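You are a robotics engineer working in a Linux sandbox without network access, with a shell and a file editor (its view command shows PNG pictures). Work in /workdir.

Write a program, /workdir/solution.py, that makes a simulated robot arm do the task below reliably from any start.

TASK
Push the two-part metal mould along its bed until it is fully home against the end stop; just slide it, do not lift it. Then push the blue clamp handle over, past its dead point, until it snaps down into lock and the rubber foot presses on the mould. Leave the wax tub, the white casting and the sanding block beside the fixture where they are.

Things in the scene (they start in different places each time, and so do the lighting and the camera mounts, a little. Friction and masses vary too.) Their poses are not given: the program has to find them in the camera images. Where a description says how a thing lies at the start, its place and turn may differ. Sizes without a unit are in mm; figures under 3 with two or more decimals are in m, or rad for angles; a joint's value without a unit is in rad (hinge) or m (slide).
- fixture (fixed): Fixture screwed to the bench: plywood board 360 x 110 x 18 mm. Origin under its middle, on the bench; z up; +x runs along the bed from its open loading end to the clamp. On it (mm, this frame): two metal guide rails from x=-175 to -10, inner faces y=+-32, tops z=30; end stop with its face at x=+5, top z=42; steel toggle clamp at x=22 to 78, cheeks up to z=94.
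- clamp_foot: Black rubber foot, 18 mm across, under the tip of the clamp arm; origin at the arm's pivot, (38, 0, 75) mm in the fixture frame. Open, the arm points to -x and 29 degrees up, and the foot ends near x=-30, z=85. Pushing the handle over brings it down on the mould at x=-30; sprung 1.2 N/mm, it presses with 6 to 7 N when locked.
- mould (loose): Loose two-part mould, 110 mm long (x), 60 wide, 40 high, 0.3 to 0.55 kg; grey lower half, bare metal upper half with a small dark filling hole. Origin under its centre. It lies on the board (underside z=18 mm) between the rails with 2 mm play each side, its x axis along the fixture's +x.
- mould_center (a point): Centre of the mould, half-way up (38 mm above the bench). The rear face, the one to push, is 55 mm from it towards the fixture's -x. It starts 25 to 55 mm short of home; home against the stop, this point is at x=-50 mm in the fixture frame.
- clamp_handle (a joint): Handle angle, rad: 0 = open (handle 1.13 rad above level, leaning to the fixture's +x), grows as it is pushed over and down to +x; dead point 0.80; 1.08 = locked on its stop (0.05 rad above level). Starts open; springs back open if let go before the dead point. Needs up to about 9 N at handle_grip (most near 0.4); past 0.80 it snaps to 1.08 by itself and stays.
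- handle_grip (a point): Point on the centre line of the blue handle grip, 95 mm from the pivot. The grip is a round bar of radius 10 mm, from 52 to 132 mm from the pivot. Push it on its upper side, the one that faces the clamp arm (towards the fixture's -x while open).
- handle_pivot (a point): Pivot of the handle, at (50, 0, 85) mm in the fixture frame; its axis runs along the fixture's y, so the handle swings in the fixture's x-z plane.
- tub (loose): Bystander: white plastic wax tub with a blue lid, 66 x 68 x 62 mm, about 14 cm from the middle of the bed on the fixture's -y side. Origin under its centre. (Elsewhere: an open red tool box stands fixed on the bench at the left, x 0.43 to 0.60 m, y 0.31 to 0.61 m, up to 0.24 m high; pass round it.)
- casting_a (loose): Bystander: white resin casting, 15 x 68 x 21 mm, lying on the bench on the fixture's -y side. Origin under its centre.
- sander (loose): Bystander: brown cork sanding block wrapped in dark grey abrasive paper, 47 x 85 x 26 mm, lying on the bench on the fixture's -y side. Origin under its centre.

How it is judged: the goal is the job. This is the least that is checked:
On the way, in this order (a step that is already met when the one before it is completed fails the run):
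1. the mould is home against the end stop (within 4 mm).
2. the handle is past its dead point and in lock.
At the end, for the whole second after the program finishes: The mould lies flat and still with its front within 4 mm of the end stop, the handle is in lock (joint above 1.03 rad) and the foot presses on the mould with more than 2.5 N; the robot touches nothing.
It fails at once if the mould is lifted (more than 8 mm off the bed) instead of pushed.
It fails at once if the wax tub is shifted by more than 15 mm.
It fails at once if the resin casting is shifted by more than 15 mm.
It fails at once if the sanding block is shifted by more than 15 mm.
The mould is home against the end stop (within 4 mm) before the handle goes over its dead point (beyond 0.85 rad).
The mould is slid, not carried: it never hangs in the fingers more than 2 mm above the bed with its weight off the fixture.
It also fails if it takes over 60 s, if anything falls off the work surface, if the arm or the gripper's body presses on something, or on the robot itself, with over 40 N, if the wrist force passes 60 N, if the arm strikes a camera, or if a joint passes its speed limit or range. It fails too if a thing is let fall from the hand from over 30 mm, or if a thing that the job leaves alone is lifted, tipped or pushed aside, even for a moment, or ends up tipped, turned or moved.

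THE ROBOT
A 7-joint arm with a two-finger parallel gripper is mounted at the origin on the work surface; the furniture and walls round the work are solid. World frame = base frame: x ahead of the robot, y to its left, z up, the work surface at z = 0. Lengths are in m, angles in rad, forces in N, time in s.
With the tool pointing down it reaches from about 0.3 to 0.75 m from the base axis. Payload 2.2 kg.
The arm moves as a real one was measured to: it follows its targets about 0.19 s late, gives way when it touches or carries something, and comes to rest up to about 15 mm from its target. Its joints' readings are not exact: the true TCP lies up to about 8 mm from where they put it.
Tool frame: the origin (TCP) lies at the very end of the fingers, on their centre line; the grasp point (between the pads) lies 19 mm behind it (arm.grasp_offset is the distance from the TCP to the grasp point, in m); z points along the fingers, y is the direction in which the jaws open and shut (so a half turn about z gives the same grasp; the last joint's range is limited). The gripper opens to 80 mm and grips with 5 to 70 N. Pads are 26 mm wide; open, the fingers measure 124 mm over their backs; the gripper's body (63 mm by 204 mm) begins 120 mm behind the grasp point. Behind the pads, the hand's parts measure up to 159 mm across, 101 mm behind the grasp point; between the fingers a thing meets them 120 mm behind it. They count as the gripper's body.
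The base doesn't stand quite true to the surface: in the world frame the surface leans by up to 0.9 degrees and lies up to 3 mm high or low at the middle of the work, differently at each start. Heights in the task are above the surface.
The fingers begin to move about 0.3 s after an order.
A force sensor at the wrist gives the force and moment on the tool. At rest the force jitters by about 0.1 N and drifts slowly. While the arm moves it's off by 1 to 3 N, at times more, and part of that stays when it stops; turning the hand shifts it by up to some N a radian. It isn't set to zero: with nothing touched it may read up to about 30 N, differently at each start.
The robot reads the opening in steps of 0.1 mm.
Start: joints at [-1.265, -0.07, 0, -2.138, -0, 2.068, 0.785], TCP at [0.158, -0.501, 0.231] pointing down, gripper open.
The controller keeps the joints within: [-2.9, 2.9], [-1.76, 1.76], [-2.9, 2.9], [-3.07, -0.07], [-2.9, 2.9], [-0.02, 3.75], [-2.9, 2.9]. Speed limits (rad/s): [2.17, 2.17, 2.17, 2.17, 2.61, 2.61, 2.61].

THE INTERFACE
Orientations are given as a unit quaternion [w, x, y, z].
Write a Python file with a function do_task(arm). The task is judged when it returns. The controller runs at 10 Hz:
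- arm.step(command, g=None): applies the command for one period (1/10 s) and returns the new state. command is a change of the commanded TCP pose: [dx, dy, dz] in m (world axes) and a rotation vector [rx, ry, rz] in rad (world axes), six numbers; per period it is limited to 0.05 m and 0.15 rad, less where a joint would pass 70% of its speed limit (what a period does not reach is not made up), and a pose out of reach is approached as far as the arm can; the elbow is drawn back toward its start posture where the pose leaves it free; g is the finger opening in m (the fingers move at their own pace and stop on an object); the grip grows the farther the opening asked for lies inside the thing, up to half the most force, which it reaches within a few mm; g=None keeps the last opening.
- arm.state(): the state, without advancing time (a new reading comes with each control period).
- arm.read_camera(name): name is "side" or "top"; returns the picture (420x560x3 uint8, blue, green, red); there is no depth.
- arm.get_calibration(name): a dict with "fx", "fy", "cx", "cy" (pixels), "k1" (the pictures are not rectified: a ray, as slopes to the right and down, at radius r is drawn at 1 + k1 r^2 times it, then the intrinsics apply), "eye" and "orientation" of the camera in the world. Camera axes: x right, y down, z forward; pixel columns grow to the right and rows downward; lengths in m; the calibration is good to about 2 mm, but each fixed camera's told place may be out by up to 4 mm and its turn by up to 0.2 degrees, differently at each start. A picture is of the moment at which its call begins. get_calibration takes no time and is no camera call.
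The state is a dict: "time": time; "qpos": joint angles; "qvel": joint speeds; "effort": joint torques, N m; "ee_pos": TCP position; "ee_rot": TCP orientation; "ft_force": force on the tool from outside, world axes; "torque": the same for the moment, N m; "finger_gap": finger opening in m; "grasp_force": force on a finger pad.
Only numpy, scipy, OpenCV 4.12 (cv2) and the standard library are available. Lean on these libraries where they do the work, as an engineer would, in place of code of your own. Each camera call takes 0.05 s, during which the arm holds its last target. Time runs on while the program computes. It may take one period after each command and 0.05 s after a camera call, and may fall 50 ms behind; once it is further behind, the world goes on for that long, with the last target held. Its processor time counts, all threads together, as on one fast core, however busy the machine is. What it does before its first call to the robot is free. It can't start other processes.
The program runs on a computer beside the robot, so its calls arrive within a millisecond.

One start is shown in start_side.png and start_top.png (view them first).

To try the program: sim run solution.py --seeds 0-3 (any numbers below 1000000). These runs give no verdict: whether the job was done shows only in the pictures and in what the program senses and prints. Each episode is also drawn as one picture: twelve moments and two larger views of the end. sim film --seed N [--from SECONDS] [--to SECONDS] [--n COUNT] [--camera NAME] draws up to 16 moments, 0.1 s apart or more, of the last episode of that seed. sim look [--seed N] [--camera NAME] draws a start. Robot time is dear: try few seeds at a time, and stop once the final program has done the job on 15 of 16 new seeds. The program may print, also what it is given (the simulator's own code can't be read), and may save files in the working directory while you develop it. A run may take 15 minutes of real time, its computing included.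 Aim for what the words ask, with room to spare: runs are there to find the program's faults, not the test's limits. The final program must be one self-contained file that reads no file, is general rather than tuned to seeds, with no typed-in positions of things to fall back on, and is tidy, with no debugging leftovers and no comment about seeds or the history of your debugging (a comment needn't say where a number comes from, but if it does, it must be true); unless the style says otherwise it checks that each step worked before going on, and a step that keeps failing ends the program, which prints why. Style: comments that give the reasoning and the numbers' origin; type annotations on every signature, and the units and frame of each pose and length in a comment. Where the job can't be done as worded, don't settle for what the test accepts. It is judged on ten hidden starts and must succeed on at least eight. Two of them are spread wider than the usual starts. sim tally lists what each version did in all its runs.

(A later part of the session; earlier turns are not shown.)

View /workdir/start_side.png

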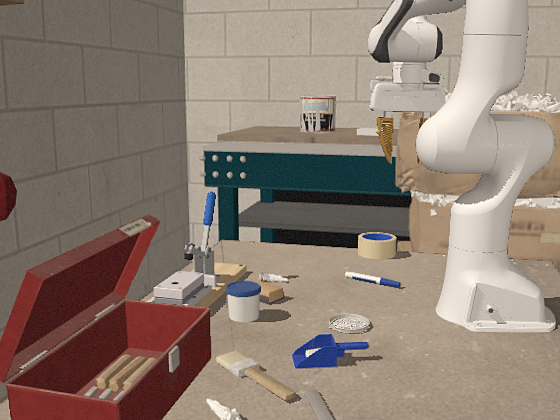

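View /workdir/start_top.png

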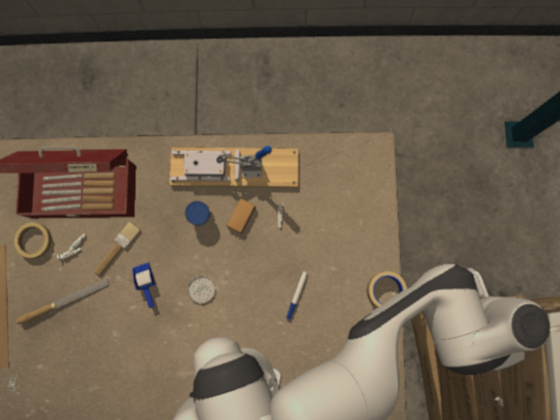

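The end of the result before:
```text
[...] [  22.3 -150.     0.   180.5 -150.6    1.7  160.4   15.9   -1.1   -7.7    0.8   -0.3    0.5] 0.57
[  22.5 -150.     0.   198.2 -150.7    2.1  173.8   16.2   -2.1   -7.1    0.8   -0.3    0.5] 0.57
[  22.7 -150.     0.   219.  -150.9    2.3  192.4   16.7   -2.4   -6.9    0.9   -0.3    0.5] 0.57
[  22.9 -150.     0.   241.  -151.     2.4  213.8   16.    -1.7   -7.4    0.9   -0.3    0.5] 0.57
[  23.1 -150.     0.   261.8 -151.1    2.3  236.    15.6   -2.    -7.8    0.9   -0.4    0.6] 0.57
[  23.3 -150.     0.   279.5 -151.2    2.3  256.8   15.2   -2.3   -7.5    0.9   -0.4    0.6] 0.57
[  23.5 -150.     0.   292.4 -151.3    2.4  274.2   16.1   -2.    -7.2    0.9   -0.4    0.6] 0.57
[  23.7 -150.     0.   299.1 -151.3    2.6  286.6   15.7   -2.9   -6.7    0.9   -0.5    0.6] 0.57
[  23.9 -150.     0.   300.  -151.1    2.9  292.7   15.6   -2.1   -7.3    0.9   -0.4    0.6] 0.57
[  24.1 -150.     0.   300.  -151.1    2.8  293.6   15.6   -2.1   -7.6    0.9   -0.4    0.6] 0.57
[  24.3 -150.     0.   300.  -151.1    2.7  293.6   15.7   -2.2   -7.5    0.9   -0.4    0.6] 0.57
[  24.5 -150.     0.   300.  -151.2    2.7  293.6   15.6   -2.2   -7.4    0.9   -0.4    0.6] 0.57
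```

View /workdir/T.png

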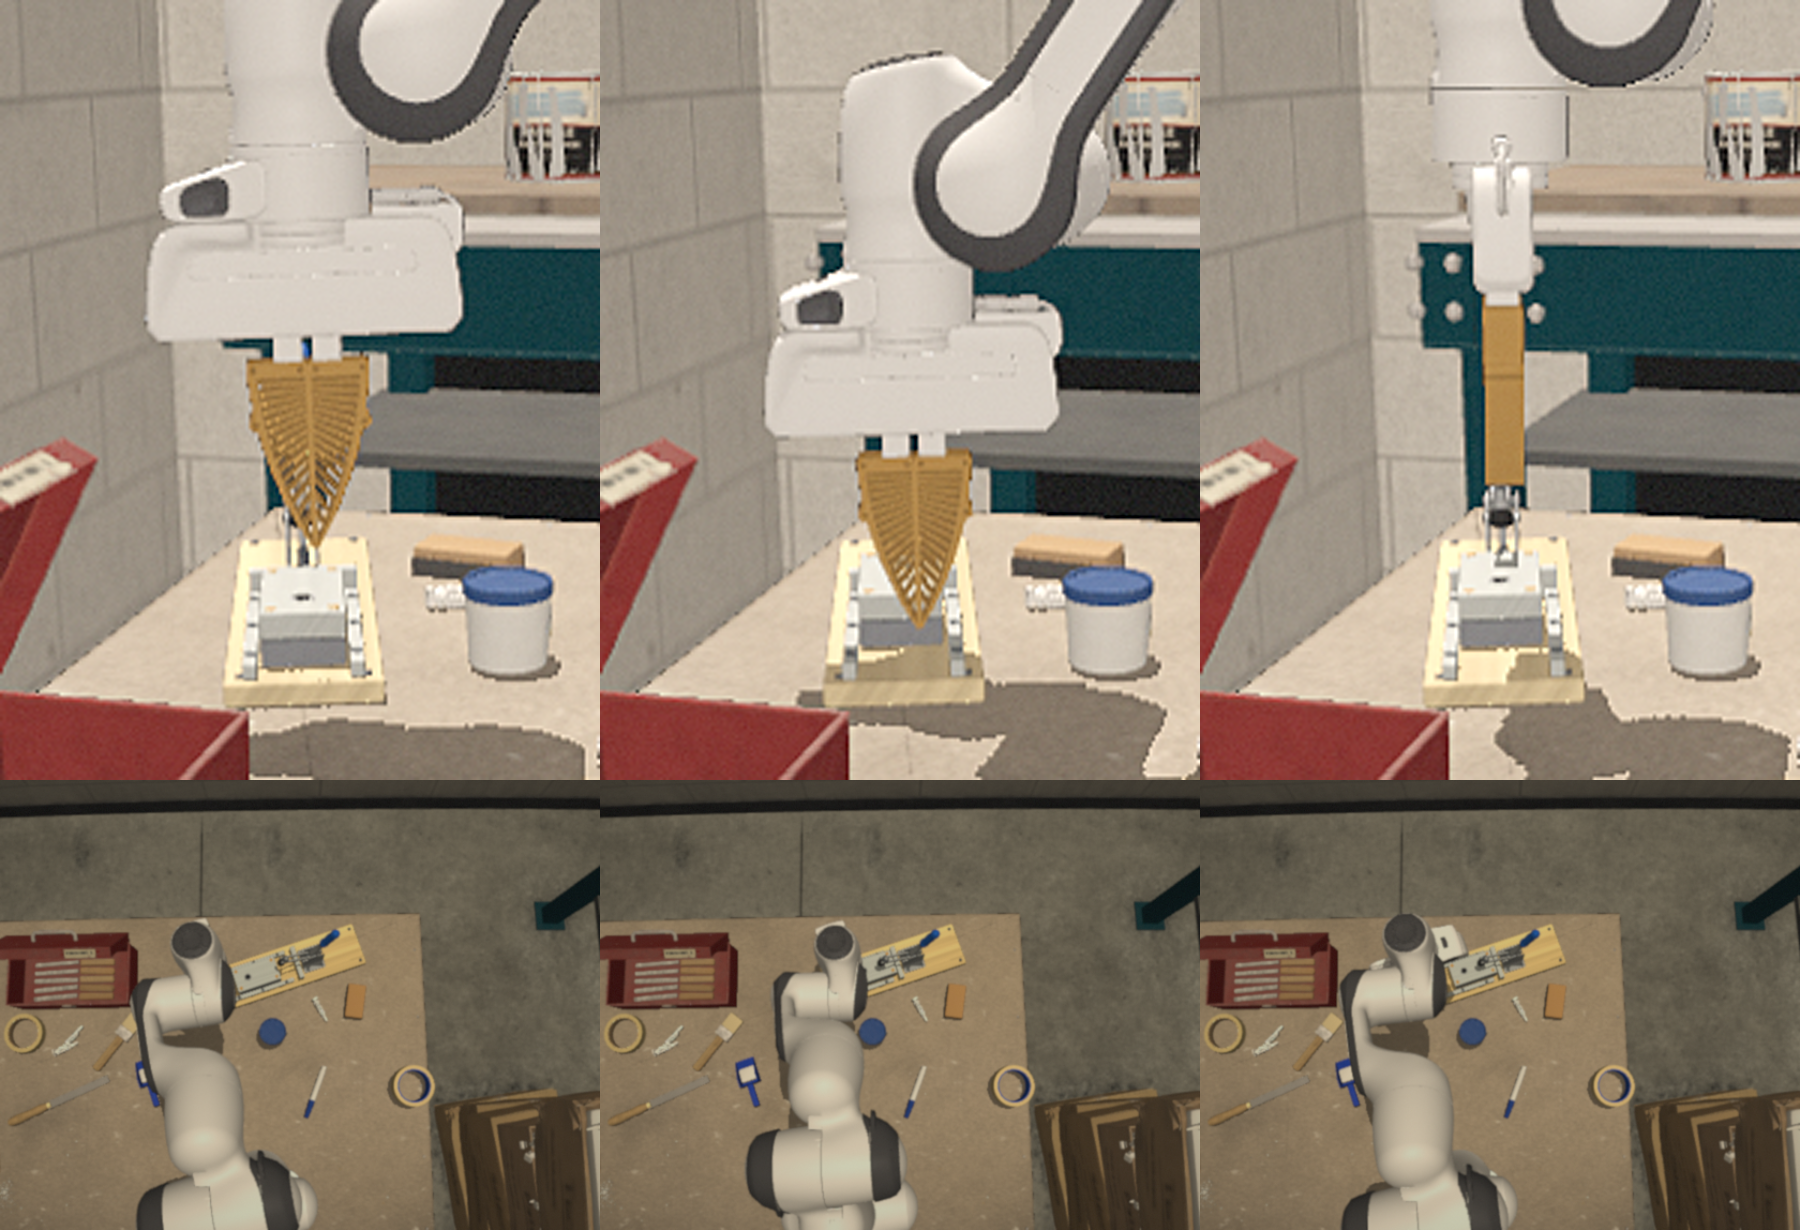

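```bash
cd /workdir; cat > solution.py <<'E'
"""Slide the mould home against its end stop, then push the toggle clamp into lock.

The top camera finds the fixture and the mould. The shut fingers, a wedge with
flat sides and a 26 mm chisel edge, do both pushes; nothing is ever grasped.
Each push is ended by the force sensor or by its path and then checked by camera.

Units: m, rad, N, s. Frames:
  world    the robot's base frame.
  fixture  origin on the bench under the middle of the board, +x along the bed
           towards the clamp, z up.
"""
from __future__ import annotations

from collections import deque
from dataclasses import dataclass
from typing import Any, Callable

import cv2
import numpy as np
from scipy import ndimage, optimize
from scipy.spatial.transform import Rotation

Array = np.ndarray

# The fixture, from the task description (m and rad, fixture frame).
BOARD_HALF = np.array([0.180, 0.055])
BED_Z = 0.018
MOULD_TOP_Z = 0.058
MOULD_HALF_LENGTH = 0.055
MOULD_HOME_X = -0.050                   # the mould's centre when it is home
PIVOT = np.array([0.050, 0.0, 0.085])
OPEN_ELEVATION = 1.13                   # the open handle's angle above level
DEAD_POINT, LOCKED = 0.80, 1.08         # handle angles, counted from open
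GRIP_RADIUS = 0.010
# The filling hole relative to the mould's centre (m, along x), measured in top pictures.
HOLE_X = -0.022
# The fixed tool box, from the task description: lowest and highest corner (m, world frame).
TOOL_BOX = np.array([[0.43, 0.31, 0.0], [0.60, 0.61, 0.24]])

# The robot, from its description (m, tool frame; s).
PERIOD = 0.1
FINGER_HALF_WIDTH = 0.013
BODY_HALF = (0.032, 0.102)              # the gripper's body along tool x and y
BODY_SETBACK = 0.139                    # where it begins, behind the TCP

# The plan (m and rad; heights are of the TCP above the bench).
TRAVEL_Z = 0.29                         # 50 mm over the tool box, 75 mm over the open handle
PUSH_Z = 0.038                          # half-way up the mould: 20 mm of room either way
LEAN = np.radians(15)                   # of the hand from upright, in both pushes
PUSH_RADIUS = 0.100                     # along the handle; the grip spans 0.052 to 0.132
HOME_TOLERANCE = 0.0025                 # the task allows 4 mm; the rest is for the camera
ATTEMPTS = 2                            # per push; more would not fit into 60 s


class StepFailed(Exception):
    """A step did not work; the message says why."""


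# ---------------------------------------------------------------------------
# Seeing
# ---------------------------------------------------------------------------

@dataclass
class Fixture:
    """Pose of the fixture frame in the world: origin (m) and turn about z (rad)."""

    origin: Array
    yaw: float

    @property
    def axes(self) -> Array:
        """The fixture's x, y and z directions in the world, as rows."""
        return Rotation.from_euler("z", self.yaw).as_matrix().T

    def to_world(self, points: Array | list[float]) -> Array:
        """Fixture-frame points (..., 3) in the world frame, m."""
        return np.asarray(points) @ self.axes + self.origin

    def from_world(self, points: Array) -> Array:
        """World-frame points (..., 3) in the fixture frame, m."""
        return (points - self.origin) @ self.axes.T


@dataclass
class Picture:
    """A camera image (float, blue-green-red) and its calibration."""

    image: Array
    calibration: dict[str, Any]

    @classmethod
    def from_top_camera(cls, arm: Any) -> Picture:
        return cls(arm.read_camera("top").astype(np.float32), arm.get_calibration("top"))

    def colours(self, points: Array) -> Array:
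        """The colours seen at a grid (rows, columns, 3) of world points, m."""
        c = self.calibration
        local = (points - c["eye"]) @ Rotation.from_quat(c["orientation"], scalar_first=True).as_matrix()
        slopes = local[..., :2] / local[..., 2:]
        slopes *= 1 + c["k1"] * (slopes**2).sum(axis=-1, keepdims=True)
        pixels = (slopes * [c["fx"], c["fy"]] + [c["cx"], c["cy"]]).astype(np.float32)
        return cv2.remap(self.image, pixels, None, cv2.INTER_LINEAR, borderMode=cv2.BORDER_REPLICATE)


def plane_grid(xs: Array, ys: Array, z: float) -> Array:
    """Points (len(xs), len(ys), 3) of a level plane, in the arguments' frame, m."""
    x, y = np.meshgrid(xs, ys, indexing="ij")
    return np.dstack([x, y, np.full_like(x, z)])


def yellowness(bgr: Array) -> Array:
    """High on plywood, middling on the bench, near zero on metal, negative on blue.

    Being a ratio it hardly changes in shadow. Red is left out because it
    saturates on the board in bright light; the 20 quiets the noise of dark pixels.
    """
    return (bgr[..., 1] - bgr[..., 0]) / (bgr[..., 1] + bgr[..., 0] + 20)


def board_template(yaw: float, cell: float) -> Array:
    """Zero-sum pattern of the yellowness of a fixture turned by yaw (rad), in cells of `cell` m.

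    The metal lies mostly on the loading half, which tells the two ends apart.
    """
    half = round(0.21 / cell)           # covers the board's half diagonal and the rim of bench
    span = np.arange(-half, half + 1) * cell
    local = Fixture(np.zeros(3), yaw).from_world(plane_grid(span, span, 0.0))
    x, y = local[..., 0], abs(local[..., 1])
    outside = np.maximum(abs(x) - BOARD_HALF[0], y - BOARD_HALF[1])
    wood = (outside < 0) & ((x > 0.085) | (y > 0.046))          # past the clamp, beside the rails
    bench = (outside >= 0) & (outside < 0.016)
    mould = (x > -0.125) & (x < -0.055)                         # covered wherever the mould starts
    clamp = (x > 0.025) & (x < 0.075)
    metal = (y < 0.025) & (mould | clamp)
    return (wood / wood.sum() - 0.6 * bench / bench.sum() - 0.4 * metal / metal.sum()).astype(np.float32)


def search_board(top: Picture) -> Fixture:
    """Rough pose of the fixture: the best template match, at any turn, ahead of the robot."""
    cell = 0.004
    xs, ys = np.arange(0.25, 0.85, cell), np.arange(-0.50, 0.45, cell)      # world frame, m
    yellow = yellowness(top.colours(plane_grid(xs, ys, BED_Z)))
    # Clipped to about the contrast of metal and wood, so that vivid things weigh no more.
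    yellow = np.clip(yellow - np.median(yellow), -0.10, 0.12)
    matches = []
    for yaw in np.radians(np.arange(-180, 180, 4)):
        score = cv2.filter2D(yellow, -1, board_template(yaw, cell), borderType=cv2.BORDER_CONSTANT)
        _, peak, _, (column, row) = cv2.minMaxLoc(score)
        matches.append((peak, xs[row], ys[column], yaw))
    _, x, y, yaw = max(matches)
    return Fixture(np.array([x, y, 0.0]), yaw)


def fit_board(top: Picture, guess: Fixture) -> Fixture:
    """Refine a pose by fitting the board's rectangle to the edges within 10 mm of it."""
    eye = guess.from_world(top.calibration["eye"])
    offsets = np.linspace(-0.010, 0.010, 41)
    edges, normals = [], []             # edge points (world, m), outward normals (fixture frame)
    for axis, sign in ((0, -1), (0, 1), (1, -1), (1, 1)):
        along = np.arange(0.008 - BOARD_HALF[1 - axis], BOARD_HALF[1 - axis] - 0.007, 0.004)
        scans = np.zeros((len(along), len(offsets), 3))
        scans[..., axis] = sign * (BOARD_HALF[axis] + offsets)
        scans[..., 1 - axis] = along[:, None]
        # Where the camera sees the board's side, the outline is its lower edge.
        scans[..., 2] = 0.0 if sign * eye[axis] > BOARD_HALF[axis] else BED_Z
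        scans = guess.to_world(scans)
        slope = ndimage.gaussian_filter1d(yellowness(top.colours(scans)), 2.5, order=1, mode="nearest")
        edges.append(scans[np.arange(len(along)), slope.argmin(axis=1)])
        normals.append(np.tile(sign * np.eye(2)[axis], (len(along), 1)))
    edges, normals = np.vstack(edges), np.vstack(normals)

    def misfit(p: Array) -> Array:
        """Edge distances (m) for p = x, y, yaw and the blur's change to the half length and width."""
        local = Fixture(np.array([p[0], p[1], 0.0]), p[2]).from_world(edges)[:, :2]
        return (local * normals).sum(axis=1) - abs(normals) @ (BOARD_HALF + p[3:])

    fit = optimize.least_squares(misfit, [*guess.origin[:2], guess.yaw, 0, 0], loss="cauchy", f_scale=0.001)
    if np.mean(abs(fit.fun) < 0.002) < 0.6 or abs(fit.x[3:]).max() > 0.005:
        raise StepFailed("no outline in the top picture fits the fixture's board")
    return Fixture(np.array([fit.x[0], fit.x[1], 0.0]), fit.x[2])


def mould_gap(top: Picture, fixture: Fixture) -> float:
    """How far the mould is short of home (m), from its dark filling hole."""
    cell = 0.0005
    home = MOULD_HOME_X + HOLE_X
    xs = np.arange(home - 0.075, home + 0.010, cell)            # fixture frame, m
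    ys = np.linspace(-0.016, 0.016, 65)
    grey = top.colours(fixture.to_world(plane_grid(xs, ys, MOULD_TOP_Z))).mean(axis=2)
    grey = cv2.GaussianBlur(grey, (0, 0), 0.003 / cell)
    # The hole is darker than the metal on both its sides; edges and shadows across the bed are not.
    sides = np.minimum(grey[:, 0], grey[:, -1])
    darkness = sides - grey[:, abs(ys) < 0.005].min(axis=1)
    row = darkness.argmax()
    if darkness[row] < 0.25 * sides[row]:                       # the hole gives about 0.5
        raise StepFailed("the mould's filling hole is not to be seen")
    return float(home - xs[row])


def handle_point(angle: float, radius: float, above: float = 0.0) -> Array:
    """A point `radius` along the handle and `above` its centre line (m, fixture frame).

    angle is the handle's joint value, rad.
    """
    cos, sin = np.cos(OPEN_ELEVATION - angle), np.sin(OPEN_ELEVATION - angle)
    return PIVOT + radius * np.array([cos, 0.0, sin]) + above * np.array([-sin, 0.0, cos])


def handle_seen_at(top: Picture, fixture: Fixture, angle: float) -> bool:
    """Whether the picture is blue all along where the grip would be at this handle angle (rad)."""
    grip = np.array([[handle_point(angle, radius) for radius in np.linspace(0.065, 0.125, 20)]])
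    return bool(np.mean(yellowness(top.colours(fixture.to_world(grip))) < -0.10) > 0.8)


# ---------------------------------------------------------------------------
# Moving
# ---------------------------------------------------------------------------

def tool_rotation(attitude: Array) -> Rotation:
    """The tool's orientation for an attitude (rad, world frame).

    An attitude is the x and y of a rotation vector that leans the hand from
    upright, and the heading of the tool's x axis. The heading is not wrapped, so
    blending two attitudes never winds the last joint the wrong way round.
    """
    return Rotation.from_rotvec([*attitude[:2], 0.0]) * Rotation.from_euler("xz", [np.pi, attitude[2]])


def attitude_for(position: Array, heading: float, lean: Array) -> Array:
    """The attitude at a world position (m) for a heading and a lean vector (rad, world frame).

    Of the two headings half a turn apart it takes the one that keeps the last joint
    nearer mid-range: with the hand upright, that joint is pi/4 + azimuth - heading.
    """
    middle = np.arctan2(position[1], position[0]) + np.pi / 4
    return np.array([lean[0], lean[1], heading + np.pi * round((middle - heading) / np.pi)])


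class Hand:
    """Steers the shut fingers. All positions are of the TCP, in m, in the world frame."""

    def __init__(self, arm: Any) -> None:
        self.arm = arm
        self.state = arm.state()
        self.goal = self.position
        self.sent_position = self.position
        self.sent_rotation = Rotation.from_quat(self.state["ee_rot"], scalar_first=True)
        tool_x = self.sent_rotation.apply([1.0, 0.0, 0.0])
        self.attitude = np.array([0.0, 0.0, np.arctan2(tool_x[1], tool_x[0])])
        # The arm is 0.19 s late, so it should now be at the goal of two periods ago.
        self.recent_goals = deque([self.goal] * 3, maxlen=3)
        self.trim = np.zeros(3)         # added to the goal to cancel sag and joint friction, m
        self.force_zero = np.array(self.state["ft_force"])

    @property
    def position(self) -> Array:
        return np.array(self.state["ee_pos"])

    @property
    def force(self) -> Array:
        """Force on the tool relative to the last zeroing (N, world axes)."""
        return self.state["ft_force"] - self.force_zero

    def step(self, goal: Array, untrimmed: Array | None = None) -> None:
        """Aim at goal for one period, leaving the arm to give way along the direction `untrimmed`."""
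        position, rotation = goal + self.trim, tool_rotation(self.attitude)
        turn = (rotation * self.sent_rotation.inv()).as_rotvec()
        self.state = self.arm.step(np.concatenate([position - self.sent_position, turn]), 0.0)
        self.goal, self.sent_position, self.sent_rotation = goal, position, rotation
        self.recent_goals.append(goal)
        error = self.recent_goals[0] - self.position
        if untrimmed is not None:
            error -= untrimmed * (error @ untrimmed)
        # The gain stays well damped with that delay; the limit covers the arm's 15 mm and a load.
        self.trim = np.clip(self.trim + 0.2 * error, -0.025, 0.025)

    def move(self, target: Array, attitude: Array | None = None, speed: float = 0.25,
             force_limit: float = 15.0) -> None:
        """Go straight to target at a mean speed (m/s); a force change over force_limit (N) is a collision.

        Peak speeds are pi/2 times the means, which stays inside the controller's limits.
        """
        start, first = self.goal, self.attitude
        last = first if attitude is None else attitude
        duration = max(np.linalg.norm(target - start) / speed, np.linalg.norm(last - first) / 0.8, 0.5)
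        periods = int(np.ceil(duration / PERIOD))
        for share in (1 - np.cos(np.linspace(0, np.pi, periods + 1)[1:])) / 2:
            self.attitude = first + share * (last - first)
            self.step(start + share * (target - start))
            if np.linalg.norm(self.force) > force_limit:
                self.give_way()
                raise StepFailed(f"the hand met something at {self.position.round(3)} m")

    def settle(self) -> None:
        """Wait, clear of everything, until the hand is on its goal; then zero the force."""
        for period in range(15):
            self.step(self.goal)
            if period >= 3 and np.linalg.norm(self.goal - self.position) < 0.002:
                break
        if np.linalg.norm(self.goal - self.position) > 0.008:
            raise StepFailed(f"the hand cannot reach {self.goal.round(3)} m")
        self.force_zero = np.array(self.state["ft_force"])

    def give_way(self) -> None:
        """Drop the part of the command that an obstacle holds back, so that the pressing stops."""
        self.recent_goals.extend([self.position] * 3)
        self.step(self.position)

    def feel(self, direction: Array, distance: float, speed: float, force: float) -> Array | None:
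        """Advance along a unit direction (world) at speed (m/s) until `force` (N) resists.

        Returns the position there, or None if the hand went `distance` (m) without.
        """
        start = self.position
        # The goal may lead by the arm's give, so it is allowed 30 mm more than the hand.
        for _ in range(int((distance + 0.030) / (speed * PERIOD))):
            self.step(self.goal + direction * speed * PERIOD, untrimmed=direction)
            if -self.force @ direction > force:
                return self.position
            if (self.position - start) @ direction > distance:
                break
        return None

    def rise(self) -> None:
        """Go straight up to the travel height."""
        self.move(np.array([*self.goal[:2], TRAVEL_Z]))

    def descend_to(self, target: Array, attitude: Array) -> None:
        """Cross at the travel height and come down on target, the last 50 mm slowly and watchfully."""
        self.move(np.array([*target[:2], TRAVEL_Z]), attitude)
        self.move(target + [0.0, 0.0, 0.050])
        self.settle()
        self.move(target, speed=0.06, force_limit=6.0)
        self.settle()


# ---------------------------------------------------------------------------
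# The job
# ---------------------------------------------------------------------------

def look(hand: Hand, fixture: Fixture) -> Picture:
    """Swing the arm out of the top camera's view of the fixture and take a picture."""
    hand.rise()
    mould = fixture.to_world([MOULD_HOME_X, 0.0, 0.0])
    # 0.55 rad to the left of the mould puts the forearm about 0.2 m from the line of sight.
    azimuth = np.arctan2(mould[1], mould[0]) + 0.55
    aside = np.array([0.42 * np.cos(azimuth), 0.42 * np.sin(azimuth), TRAVEL_Z])
    hand.move(aside, attitude_for(aside, fixture.yaw + np.pi / 2, np.zeros(2)))
    return Picture.from_top_camera(hand.arm)


def tool_box_clearance(position: Array, attitude: Array) -> float:
    """Distance (m) from the tool box to the lower rim of the gripper's body, for a TCP pose (world)."""
    rim = plane_grid(np.array([-1, 1]) * BODY_HALF[0], np.linspace(-1, 1, 11) * BODY_HALF[1], -BODY_SETBACK)
    rim = position + tool_rotation(attitude).apply(rim.reshape(-1, 3))
    return float(np.linalg.norm(rim - np.clip(rim, *TOOL_BOX), axis=1).min())


def mould_attitude(fixture: Fixture, start: Array) -> Array:
    """The attitude for pushing the mould from start (m, world frame).

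    The fingers' flat side faces the mould, and the hand leans over it: that presses
    the mould down, not up, and takes the body away from the tool box. If it would still
    come within 35 mm of the box, the hand turns as little as will do, or as best it can.
    """
    turns = sorted(np.radians(np.arange(-35, 36, 5)), key=abs)
    options = [attitude_for(start, fixture.yaw + turn, LEAN * fixture.axes[1]) for turn in turns]
    return max(options, key=lambda attitude: min(tool_box_clearance(start, attitude), 0.035))


def push_mould(hand: Hand, fixture: Fixture, gap: float) -> None:
    """Slide the mould, `gap` (m) short of home, along the bed until the end stop resists."""
    forward = fixture.axes[0]
    # The leaning fingers meet the mould's top rear edge this far ahead of the TCP.
    reach = FINGER_HALF_WIDTH / np.cos(LEAN) + (MOULD_TOP_Z - PUSH_Z) * np.tan(LEAN)
    margin = 0.020                      # for the arm's 8 mm and the camera's 9 mm of error
    start = fixture.to_world([MOULD_HOME_X - gap - MOULD_HALF_LENGTH - reach - margin, 0.0, PUSH_Z])
    hand.descend_to(start, mould_attitude(fixture, start))
    # Sliding takes at most the mould's weight, 5.4 N, so 8 N is the stop.
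    contact = hand.feel(forward, gap + 2 * margin, speed=0.022, force=8.0)
    if contact is None:
        print("mould: no end stop was felt")
    else:
        print(f"mould: stop felt {1000 * ((contact - start) @ forward - gap - margin):+.1f} mm from expected")
    hand.move(hand.position - 0.025 * forward, speed=0.05, force_limit=30.0)


def find_grip_by_touch(hand: Hand, fixture: Fixture) -> float:
    """Touch the side of the open handle's grip; return its centre's y as the arm reads it (m, fixture frame).

    The chisel edge reaches only 13 mm to either side, which the errors of camera and
    arm together could exceed. One touch, in the attitude of the push, removes both.
    """
    across = fixture.axes[1]
    touching, margin = FINGER_HALF_WIDTH + GRIP_RADIUS, 0.020
    # The tip goes 25 mm past the grip's centre line, so that the fingers' flat side meets it.
    beside = handle_point(0.0, PUSH_RADIUS) + 0.025 * np.array([np.sin(LEAN), 0.0, -np.cos(LEAN)])
    start = fixture.to_world(beside - [0.0, touching + margin, 0.0])
    # The jaws lie along the bed and the tip leads, so that the edge, not the flank, will push.
    hand.descend_to(start, attitude_for(start, fixture.yaw + np.pi / 2, -LEAN * across))
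    contact = hand.feel(across, 2 * margin, speed=0.015, force=3.5)
    if contact is None:
        raise StepFailed("the handle's grip was not felt where it was seen")
    hand.move(contact - 0.008 * across, speed=0.05)
    grip_y = float(fixture.from_world(contact)[1] + touching)
    print(f"handle: grip felt {1000 * grip_y:+.1f} mm to the side of where it was seen")
    return grip_y


def push_handle(hand: Hand, fixture: Fixture) -> None:
    """Carry the handle round its arc, the chisel edge across the grip, until it snaps away."""
    grip_y = find_grip_by_touch(hand, fixture)

    def on_arc(angle: float) -> Array:
        """Where the TCP rests on the grip (m, world frame) at this handle angle (rad)."""
        return fixture.to_world(handle_point(angle, PUSH_RADIUS, GRIP_RADIUS) + [0.0, grip_y, 0.0])

    first, last = -0.18, 1.00           # 18 mm short of the grip; 20 mm past the dead point
    sideways = fixture.axes[1] * ((hand.goal - on_arc(first)) @ fixture.axes[1])
    hand.move(on_arc(first) + sideways, speed=0.08)
    hand.move(on_arc(first), speed=0.06)
    hand.settle()
    # 30 mm/s along the arc, then half a second for the late arm to arrive.
    for angle in [*np.arange(first, last, 0.030 * PERIOD / PUSH_RADIUS), *[last] * 5]:
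        hand.step(on_arc(angle))
        # The handle needs 9 N at most; twice that means it is on its stop or jammed.
        if np.linalg.norm(hand.force) > 18.0:
            hand.give_way()
            break
    # Leave up and back: if the handle has not locked, it then springs open gently behind the fingers.
    hand.move(hand.goal + [0.0, 0.0, 0.020], speed=0.05, force_limit=30.0)


def run(arm: Any) -> None:
    """Do the job; raises StepFailed if a step cannot be made to work."""
    top = Picture.from_top_camera(arm)
    fixture = fit_board(top, fit_board(top, search_board(top)))
    if not handle_seen_at(top, fixture, 0.0):
        raise StepFailed("the blue handle is not seen standing open on the board")
    gap = mould_gap(top, fixture)
    print(f"fixture at {fixture.origin[:2].round(3)} m, turned {np.degrees(fixture.yaw):.1f} deg; "
          f"mould {1000 * gap:.1f} mm short")

    hand = Hand(arm)
    hand.rise()
    for _ in range(ATTEMPTS):
        push_mould(hand, fixture, gap)
        gap = mould_gap(look(hand, fixture), fixture)
        print(f"mould: seen {1000 * gap:.1f} mm short")
        if gap < HOME_TOLERANCE:
            break
    else:
        raise StepFailed("the mould will not go home, so the clamp is left open")

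    for _ in range(ATTEMPTS):
        push_handle(hand, fixture)
        top = look(hand, fixture)
        if handle_seen_at(top, fixture, LOCKED):
            break
        print("handle: not in lock")
    else:
        raise StepFailed("the handle will not lock")

    gap = mould_gap(top, fixture)
    if gap >= HOME_TOLERANCE:
        raise StepFailed(f"the clamp is locked, but the mould has moved {1000 * gap:.1f} mm from home")
    hand.settle()
    print(f"done: handle seen in lock, mould {1000 * gap:.1f} mm short")


def do_task(arm: Any) -> None:
    """Entry point: do the job, or print why it had to stop."""
    try:
        run(arm)
    except StepFailed as failure:
        print(f"stopped: {failure}")
E
cat > devtail.py <<'E'

import pickle as _pk
_do=do_task
_fb=fit_board
_F=[]
def fit_board(t,g):
    f=_fb(t,g);_F.append(f);return f
class _W:
    def __init__(s,a): s.a=a;s.log=[];s.pics=[];s.c=a.state()['ee_pos'].copy()
    def __getattr__(s,n): return getattr(s.a,n)
    def read_camera(s,n):
        p=s.a.read_camera(n);s.pics.append(p);return p
    def step(s,c,g=None):
        st=s.a.step(c,g);s.c=s.c+c[:3];s.log.append(np.r_[st['time'],s.c,st['ee_pos'],st['ft_force'],st['qpos']]);return st
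def do_task(arm):
    w=_W(arm)
    try:_do(w)
    finally:
        f=_F[-1];L=np.array(w.log)
        L[:,1:4]=f.from_world(L[:,1:4])*1e3;L[:,4:7]=f.from_world(L[:,4:7])*1e3;L[:,7:10]=(L[:,7:10]-L[0,7:10])@f.axes.T
        n=f'/workdir/data/log_{f.origin[0]*1e3:.0f}_{f.origin[1]*1e3:.0f}.pkl';print(n)
        _pk.dump((L,w.pics,arm.get_calibration('top')),open(n,'wb'))
E
cat > plot.py <<'E'
import pickle,sys,numpy as np
np.set_printoptions(precision=1,suppress=True,linewidth=200)
L=pickle.load(open(sys.argv[1],'rb'))[0]
a,b,s=map(float,sys.argv[2:5])
for l in L[(L[:,0]>=a)&(L[:,0]<=b)][::int(s)]: print(l[:10])
print(L[:,10:].min(0),L[:,10:].max(0))
E
cat solution.py devtail.py > dev.py; sim run dev.py --seeds 7
```

```text
seed 7: ran (39.38 s, 0.63 s of it while the program computed)
  peaks (forces smoothed over 0.04 s; joint_speed as a share of its limit): {'wrist_N': 9.76, 'joint_speed': 0.39}
  printed:
    fixture at [0.525 0.058] m, turned -101.1 deg; mould 46.0 mm short
    mould: stop felt +1.6 mm from expected
    mould: seen -0.5 mm short
    handle: grip felt +1.5 mm to the side of where it was seen
    done: handle seen in lock, mould -0.5 mm short
    /workdir/data/log_525_58.pkl
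seed 7 drawn, picture: /workdir/pics/film_10_7.png
1 run
```

View /workdir/pics/film_10_7.png

```bash
cd /workdir; python3 plot.py data/log_525_58.pkl 5 40 2
```

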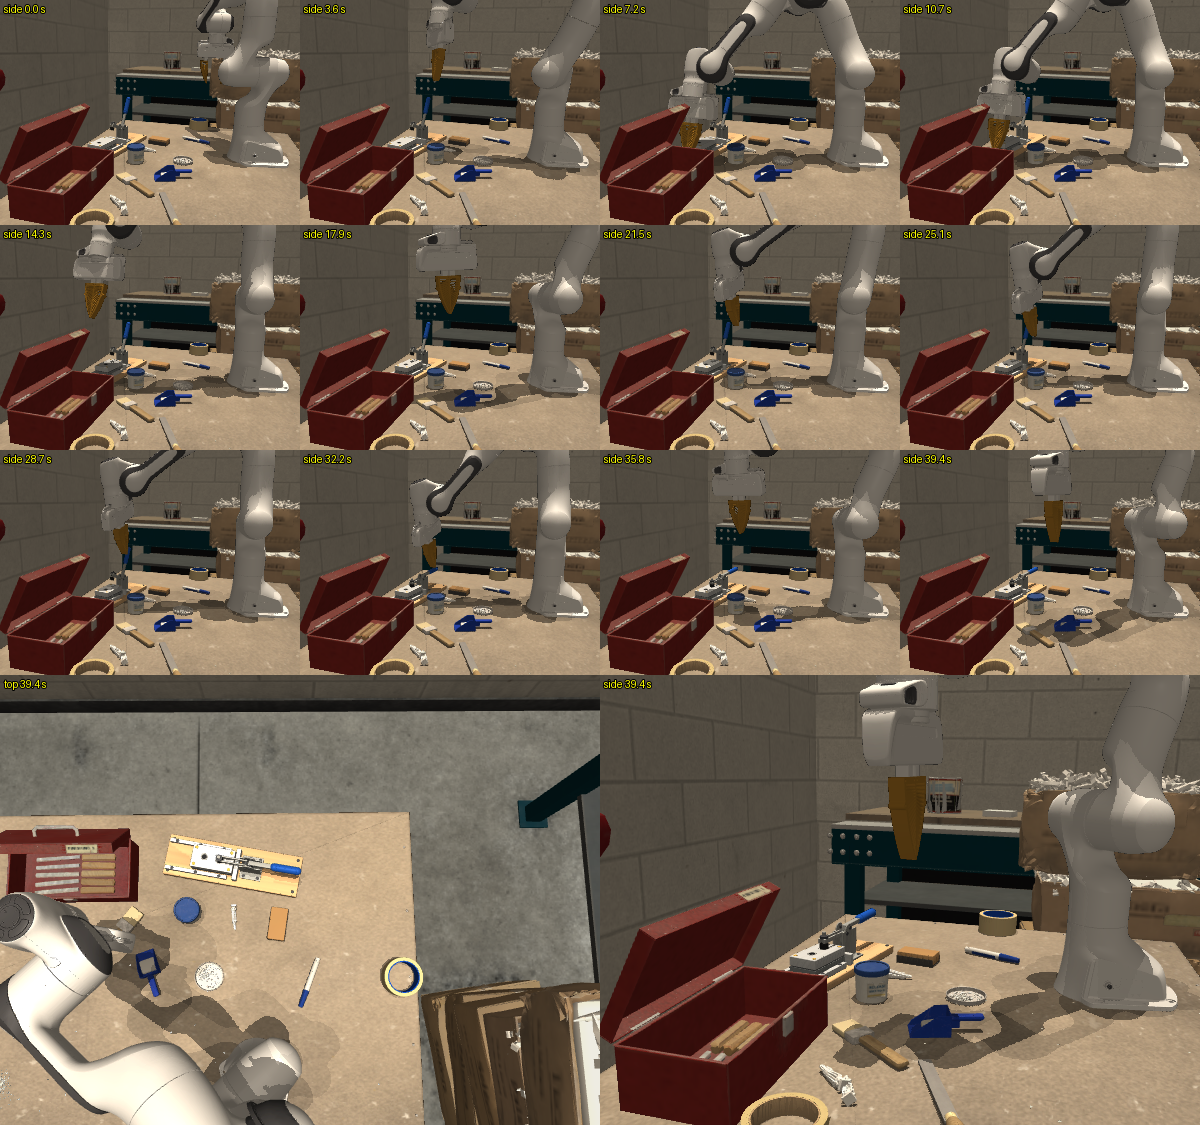

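```text
[   5.1 -193.6    8.9  174.2 -191.7    8.2  242.1   -1.1   -1.     2.2]
[   5.3 -192.9    5.6  113.5 -190.3    6.5  171.2    1.7   -0.4   -1.1]
[   5.5 -193.     3.5   90.3 -188.     1.4  108.5    0.4   -0.4   -2.2]
[   5.7 -193.9    3.3   91.5 -187.6   -0.7   84.5    0.6    0.2   -1.4]
[   5.9 -194.6    3.5   92.9 -188.8   -0.1   85.5    0.2   -0.3    0.3]
[   6.1 -194.9    3.5   92.2 -189.6    0.1   86.9    0.5   -0.3    0.1]
[   6.3 -195.     3.5   81.7 -189.7    0.1   86.8    0.4   -0.6    0.1]
[   6.5 -195.     3.4   63.9 -189.8    0.4   83.2    0.1   -0.7    1.5]
[   6.7 -195.     3.3   45.8 -189.7   -0.5   66.8    0.1   -0.1    0.4]
[   6.9 -195.1    3.6   37.1 -189.5   -1.2   47.     0.8   -0.    -0.6]
[   7.1 -195.3    4.1   36.4 -189.1   -1.5   36.7    0.5   -0.6   -0.1]
[   7.3 -195.6    4.7   37.1 -189.1   -1.2   36.     0.2   -0.2    0.4]
[   7.5 -195.9    5.2   37.9 -189.1   -1.2   35.9    0.2   -0.3    0.1]
[   7.7 -196.1    5.7   38.7 -189.3   -0.7   36.1   -0.1   -0.3    0. ]
[   7.9 -194.1    5.9   39.4 -189.7    0.2   36.8   -0.1   -0.4    0.4]
[   8.1 -189.7    5.7   39.9 -188.5    1.3   36.7    0.    -0.5    0.1]
[   8.3 -185.3    5.    40.5 -185.6    3.1   36.5    0.6   -0.1   -0.1]
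[   8.5 -180.9    3.6   41.1 -183.3    4.8   36.3    0.1   -0.4   -0. ]
[   8.7 -176.5    1.6   41.8 -180.9    4.8   35.7    0.2   -0.3   -0.3]
[   8.9 -172.1   -0.2   42.8 -177.2    3.    35.8    0.4    0.3   -0.1]
[   9.1 -167.7   -1.2   43.5 -173.3    1.    37.    -0.1   -0.4   -0.2]
[   9.3 -163.3   -1.4   43.8 -168.9   -0.1   38.1   -0.1   -0.2   -0.4]
[   9.5 -158.9   -1.3   43.6 -166.3   -0.7   38.8   -0.5   -0.4   -0.1]
[   9.7 -154.5   -1.    43.3 -162.4   -0.7   38.7   -1.1   -0.5    0.1]
[   9.9 -150.1   -0.8   43.  -157.9   -0.3   38.7   -0.8    0.1    0.2]
[  10.1 -145.7   -0.7   42.8 -153.6   -0.1   38.6   -1.    -0.2   -0.1]
[  10.3 -141.3   -0.7   42.6 -149.4    0.1   38.5   -1.3   -0.4    0.3]
[  10.5 -136.9   -0.7   42.4 -145.     0.2   38.4   -0.8   -0.3    0.4]
[  10.7 -132.5   -0.8   42.2 -140.7    0.2   38.4   -1.1   -0.9    0.9]
[  10.9 -128.1   -0.9   42.1 -136.3    0.2   38.3   -1.1   -0.7    0.8]
[  11.1 -123.7   -1.    42.  -131.9    0.2   38.2   -1.3   -0.2    0.1]
[  11.3 -119.3   -1.1   41.9 -127.6    0.2   38.1   -0.8   -0.5    0.6]
[  11.5 -114.9   -1.1   41.9 -123.2    0.2   38.1   -0.8   -0.1    0.4]
[  11.7 -110.5   -1.2   41.8 -122.6    0.1   38.3   -3.6    0.5   -0.4]
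[  11.9 -106.1   -1.2   41.7 -122.5    0.1   38.4   -5.7    0.2   -0.7]
[  12.1 -101.7   -1.2   41.5 -122.3    0.1   38.9   -7.2    0.5   -0.7]
[  12.3 -100.6   -1.3   41.1 -122.2    0.1   39.8   -8.8    0.5   -0.3]
[  12.5  -97.7   -1.3   40.5 -122.1    0.    40.3   -9.3    0.2   -0.1]
[  12.7 -101.    -1.3   39.9 -122.1   -0.    40.4   -9.4    0.5   -0.1]
[  12.9 -109.5   -1.2   39.4 -122.2   -0.    40.4   -8.3    0.5   -0.1]
[  13.1 -120.2   -1.2   39.  -122.5   -0.3   40.4   -2.6    0.1    0.1]
[  13.3 -129.3   -1.    38.6 -123.1   -0.9   40.2    0.4    0.1    0.1]
[  13.5 -137.7   -0.4   58.1 -127.1   -3.3   40.1    0.8   -0.1   -0.8]
[  13.7 -144.9    0.8  111.7 -136.8    0.3   53.     1.8   -0.5   -2. ]
[  13.9 -147.8    0.2  184.6 -148.7    5.   104.6   -0.6   -1.3   -2.6]
[  14.1 -146.6   -2.1  251.3 -152.2    6.1  183.3    0.    -1.     1.1]
[  14.3 -144.9   -4.1  288.3 -149.     1.3  254.    -0.2   -1.     1.4]
[  14.5 -144.7   -5.7  290.5 -145.7   -2.8  289.5    0.7   -1.2    0.9]
[  14.7 -147.1  -16.8  289.2 -145.4   -5.   290.9    0.6   -0.4   -0.1]
[  14.9 -150.8  -39.3  289.2 -150.9  -12.9  286.8   -0.3    0.1    0.5]
[  15.1 -154.1  -72.7  290.9 -157.1  -32.7  284.     0.7    1.6    1.2]
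[  15.3 -157.2 -112.8  293.1 -162.1  -66.2  287.2    1.5    1.9    0.8]
[  15.5 -160.4 -154.1  293.7 -166.6 -108.4  291.4   -1.1   -0.9   -0.7]
[  15.7 -163.8 -191.8  293.  -169.8 -152.   292.7   -0.1   -0.1   -1.2]
[  15.9 -167.3 -222.7  291.9 -172.2 -191.2  291.7   -0.4   -0.6    0.4]
[  16.1 -170.7 -244.5  291.4 -174.5 -222.5  290.2    0.9   -0.7    0.4]
[  16.3 -173.4 -255.7  291.4 -176.8 -244.   289.3    0.1   -0.5   -0.9]
[  16.5 -174.3 -256.6  291.7 -179.4 -255.6  288.9   -0.    -0.1    0.1]
[  16.7 -171.7 -253.9  292.2 -178.8 -255.4  288.9    0.1    0.    -0.2]
[  16.9 -165.9 -249.2  292.6 -175.1 -252.1  288.9    0.1   -0.4    0. ]
[  17.1 -156.9 -242.1  293.1 -169.7 -248.1  288.7   -0.3   -0.3    0.5]
[  17.3 -144.2 -232.1  293.6 -161.9 -242.3  288.4    0.1   -0.1    0.2]
[  17.5 -128.2 -219.7  294.3 -148.9 -232.   288.4   -0.5   -1.1   -1.2]
[  17.7 -110.2 -205.9  294.9 -132.1 -218.9  288.7    0.2    0.5   -0. ]
[  17.9  -90.8 -191.1  295.4 -113.4 -204.9  288.5   -0.2    1.     0.4]
[  18.1  -70.4 -175.4  296.   -93.1 -190.4  288.6    0.3   -1.5   -1.5]
[  18.3  -49.4 -158.9  296.5  -71.5 -175.2  290.1    0.5   -1.8   -0.7]
[  18.5  -28.5 -141.8  296.2  -49.2 -159.6  292.1   -1.1    0.     1.3]
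[  18.7   -7.9 -124.6  295.3  -27.4 -143.   292.2    0.2   -0.7   -0.1]
[  18.9   12.  -108.   294.5   -6.1 -126.5  291.1   -0.5   -0.9    2.6]
[  19.1   30.7  -92.4  294.1   14.1 -110.9  290.4    0.4    3.1   -0.8]
[ 19.3  48.  -78.  294.   32.9 -96.3 290.2   0.8   0.4  -0.5]
[ 19.5  63.3 -65.2 293.9  50.2 -83.  290.3  -0.7  -1.   -1.1]
[ 19.7  76.1 -54.3 293.8  65.5 -71.2 290.4   0.1   0.9  -0. ]
[ 19.9  86.2 -45.7 293.7  77.9 -61.2 290.3  -0.8  -0.4   0.5]
[ 20.1  93.3 -39.6 293.5  87.3 -53.2 290.2  -1.4  -0.9   0.5]
[ 20.3  97.2 -36.2 293.5  93.5 -47.4 290.1   0.   -0.6   0.3]
[ 20.5  98.4 -35.3 285.   96.5 -44.2 290.    0.2  -0.4   0.4]
[ 20.7  99.3 -34.9 235.7  96.8 -42.2 281.2   0.1  -1.    1.3]
[ 20.9 100.3 -35.7 204.4  96.7 -39.5 238.1  -0.1  -0.2   0.7]
[ 21.1 101.  -36.8 202.   98.6 -42.3 201.9  -0.6   0.2  -1.4]
[ 21.3 101.1 -37.  202.5  99.4 -42.1 198.2  -0.   -0.3   0.1]
[ 21.5 101.  -37.4 203.7  99.7 -41.8 198.5   0.2  -0.2   0. ]
[ 21.7 100.8 -37.9 204.7  99.9 -41.5 199.5   0.2  -0.2  -0.3]
[ 21.9 100.4 -38.6 205.4 100.  -41.2 200.6  -0.2  -0.2  -0.1]
[ 22.1 100.1 -39.3 205.6 100.1 -41.  201.3   0.1  -0.1  -0.3]
[ 22.3  99.7 -40.1 205.5 100.  -40.9 201.7   0.   -0.1   0. ]
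[ 22.5  99.4 -41.  203.8  99.8 -40.9 201.8   0.1  -0.2  -0. ]
[ 22.7  99.2 -41.8 192.7  99.6 -42.3 200.4   0.1   0.3   0.1]
[ 22.9  99.  -41.8 175.3 100.1 -45.1 192.4   0.3  -0.4   0.6]
[ 23.1  98.5 -40.7 158.8 100.6 -47.  177.1  -0.   -0.7   0.3]
[ 23.3  97.9 -39.1 151.  100.5 -46.7 160.5   0.3  -0.4  -1.5]
[ 23.5  97.4 -37.8 149.9  99.9 -45.3 151.8  -0.4  -0.3  -0.3]
[ 23.7  97.2 -36.9 150.   99.6 -44.8 150.4  -0.1  -0.1   0. ]
[ 23.9  97.  -34.7 150.3  99.3 -44.5 150.5   0.1  -0.2  -0.1]
[ 24.1  96.9 -31.7 150.6  99.5 -43.9 150.6   0.3  -0.1  -0.3]
[ 24.3  96.8 -28.7 150.8  99.7 -41.9 151.2   0.2  -0.4   0.4]
[ 24.5  96.6 -25.7 150.8  99.3 -38.7 151.4   0.6  -0.1   0.2]
[ 24.7  96.5 -22.7 150.8  99.  -35.5 151.2   0.4  -0.4  -0. ]
[ 24.9  96.6 -19.7 150.9  98.8 -32.4 151.   -0.1   0.1  -0.2]
[ 25.1  96.8 -16.7 151.   98.7 -29.1 151.    0.   -0.6   0. ]
[ 25.3  96.9 -13.7 151.1  98.7 -25.9 151.   -0.6  -0.3  -0.2]
[ 25.5  97.1 -10.7 151.3  98.6 -22.7 151.    0.2  -0.4   0.4]
[ 25.7  97.3 -10.5 151.4  99.3 -21.5 150.5   0.7  -3.7   1.3]
[ 25.9  96.9 -16.1 151.4  99.3 -21.6 150.4   1.   -3.7   1.5]
[ 26.1  96.7 -19.8 151.5  99.1 -21.9 150.2   1.1  -1.3   0. ]
[ 26.3  88.6 -21.6 160.2  96.8 -22.2 150.1   0.   -0.7   0.4]
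[ 26.5  73.2 -24.5 177.5  89.3 -21.3 153.8   1.    0.3  -1.2]
[ 26.7  65.1 -27.8 188.3  77.1 -21.5 169.6  -0.2  -0.    0.2]
[ 26.9  63.7 -23.1 190.4  69.4 -23.1 182.8   0.2  -0.2  -0.1]
[ 27.1  62.5  -9.8 190.5  68.5 -20.7 187.4   1.1  -0.2   0.2]
[ 27.3  61.8  -1.6 188.8  66.  -12.4 190.3   0.1  -0.3   0.3]
[ 27.5  62.    1.  186.5  64.7  -4.7 187.4  -0.2  -0.2  -0.1]
[ 27.7  62.6   3.2 185.6  65.   -1.6 184.1   0.1  -0.3  -0.1]
[ 27.9  63.    4.2 185.8  65.6   0.6 183.4   0.5   0.1  -0.3]
[ 28.1  66.1   4.4 185.5  66.2   1.8 183.8   0.   -0.5  -0. ]
[ 28.3  71.8   4.3 184.4  68.9   2.4 183.9  -0.1   0.1   0.3]
[ 28.5  77.8   3.8 182.5  73.7   3.1 183.7   0.1  -0.6   0.1]
[ 28.7  84.    3.1 179.8  78.8   3.4 182.9  -0.2  -0.2  -0.2]
[ 28.9  90.4   2.5 176.6  84.5   1.5 180.4   0.3   0.1  -0. ]
[ 29.1  96.6   2.7 173.3  89.3  -0.1 178.   -1.3   0.5   0.6]
[ 29.3 103.1   3.4 169.5  92.7   0.2 176.3  -2.   -0.3   2. ]
[ 29.5 110.1   3.9 165.1  97.2   0.4 173.8  -2.8  -0.3   2.8]
[ 29.7 117.2   4.3 160.1 102.    0.6 171.1  -3.4  -1.6   4.4]
[ 29.9 124.1   4.6 154.7 106.8   0.7 168.   -4.4  -1.9   5.7]
[ 30.1 130.7   4.9 148.8 111.6   0.8 164.3  -4.7  -2.6   6.1]
[ 30.3 137.    5.2 142.5 116.2   1.  160.4  -4.9  -2.1   7.3]
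[ 30.5 142.8   5.4 136.  121.5   1.  155.6  -5.1  -2.    7. ]
[ 30.7 147.8   5.6 129.5 127.6   1.1 149.   -5.1  -2.4   6.8]
[ 30.9 151.5   5.8 123.8 134.2   1.  140.2  -3.6  -0.7   3.6]
[ 31.1 153.7   6.  119.7 142.6   0.7 129.4   0.4   0.1   0.6]
[ 31.3 152.9   6.5 117.7 151.7   0.1 120.8   0.4  -0.3  -0.1]
[ 31.5 150.3   7.  116.1 152.1   0.6 118.8  -0.2  -0.1  -0.1]
[ 31.7 148.3   7.3 112.8 151.8   1.2 118.   -0.   -0.2   0.3]
[ 31.9 147.1   7.4 107.6 150.9   1.7 115.1   0.1  -0.1   0.2]
[ 32.1 145.7   7.2 106.3 149.7   2.1 110.3  -0.2  -0.3  -0.1]
[ 32.3 145.    7.  105.9 148.7   2.  107.9   0.2  -0.5  -0.1]
[ 32.5 144.8   6.8 107.8 148.    2.  107.8  -0.1  -0.4  -0.1]
[ 32.7 144.8   6.6 119.  147.7   2.  107.8  -0.   -0.3  -0.1]
[ 32.9 144.9   6.3 127.5 147.    4.5 112.   -0.2  -0.3  -0.4]
[ 33.1 145.3   4.7 161.7 146.6   7.5 121.9   0.6  -0.8  -0.5]
[ 33.3 145.6   2.2 232.  150.2   8.4 155.8   0.2   0.7  -2.6]
[ 33.5 144.3  -0.7 287.9 152.2   8.8 227.2  -0.1   2.4   0. ]
[ 33.7 142.2  -3.5 295.3 150.7   3.6 287.2   0.4  -0.2   2. ]
[ 33.9 137.3  -7.  292.8 147.6  -0.7 297.5  -0.1  -0.5  -0.6]
[ 34.1 129.3 -12.5 290.2 142.7  -3.8 292.7   0.6  -0.8   1.1]
[ 34.3 117.9 -21.2 289.6 134.   -7.7 288.4   0.8   0.   -0.8]
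[ 34.5 103.3 -33.7 290.6 121.3 -13.2 285.5   1.2  -0.8  -0.5]
[ 34.7  86.  -50.  292.4 105.6 -24.3 286.4  -1.    0.8  -0.2]
[ 34.9  66.2 -68.2 293.6  87.2 -40.5 289.3  -0.8   0.2   0.9]
[ 35.1  44.3 -87.3 293.7  66.6 -59.1 291.1   0.    0.9   0.2]
[  35.3   20.7 -106.8  293.2   44.   -78.5  291.3   -0.4    0.1   -0.7]
[  35.5   -4.1 -126.6  292.7   19.9  -98.3  290.8    0.2   -0.5   -0.7]
[  35.7  -29.3 -146.5  292.4   -5.5 -118.4  290.2    0.1   -1.9   -0.9]
[  35.9  -54.2 -166.1  292.3  -31.1 -138.8  290.1    0.2   -1.     1.1]
[  36.1  -78.3 -184.8  292.3  -56.  -159.4  290.1    1.2   -1.1    1.2]
[  36.3 -101.2 -202.1  292.2  -79.5 -179.6  290.4    0.7    0.5   -0.6]
[  36.5 -122.4 -217.3  292.1 -101.  -198.6  290.7    0.6    0.1   -1.1]
[  36.7 -141.7 -230.1  291.8 -120.  -216.1  290.7    0.8    0.1    0.5]
[  36.9 -158.6 -240.   291.5 -136.8 -230.6  291.1   -0.9    0.4    0.8]
[  37.1 -172.6 -247.3  291.  -151.7 -241.7  291.8    1.9    0.7   -0.2]
[  37.3 -182.9 -252.1  290.3 -163.6 -249.6  290.8   -0.8   -0.2    0.8]
[  37.5 -189.1 -254.2  290.2 -172.1 -254.6  288.4   -0.    -1.    -0.5]
[  37.8 -191.5 -254.1  291.  -178.  -256.6  287.7   -0.2    0.3   -0.1]
[  38.  -192.6 -254.1  291.8 -179.9 -256.   288.5    0.6   -0.2   -0.1]
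[-1.3 -0.6 -0.  -2.4 -0.3  1.8 -1.5] [ 0.7  0.4  0.3 -1.9  0.4  2.6  1.3]
```

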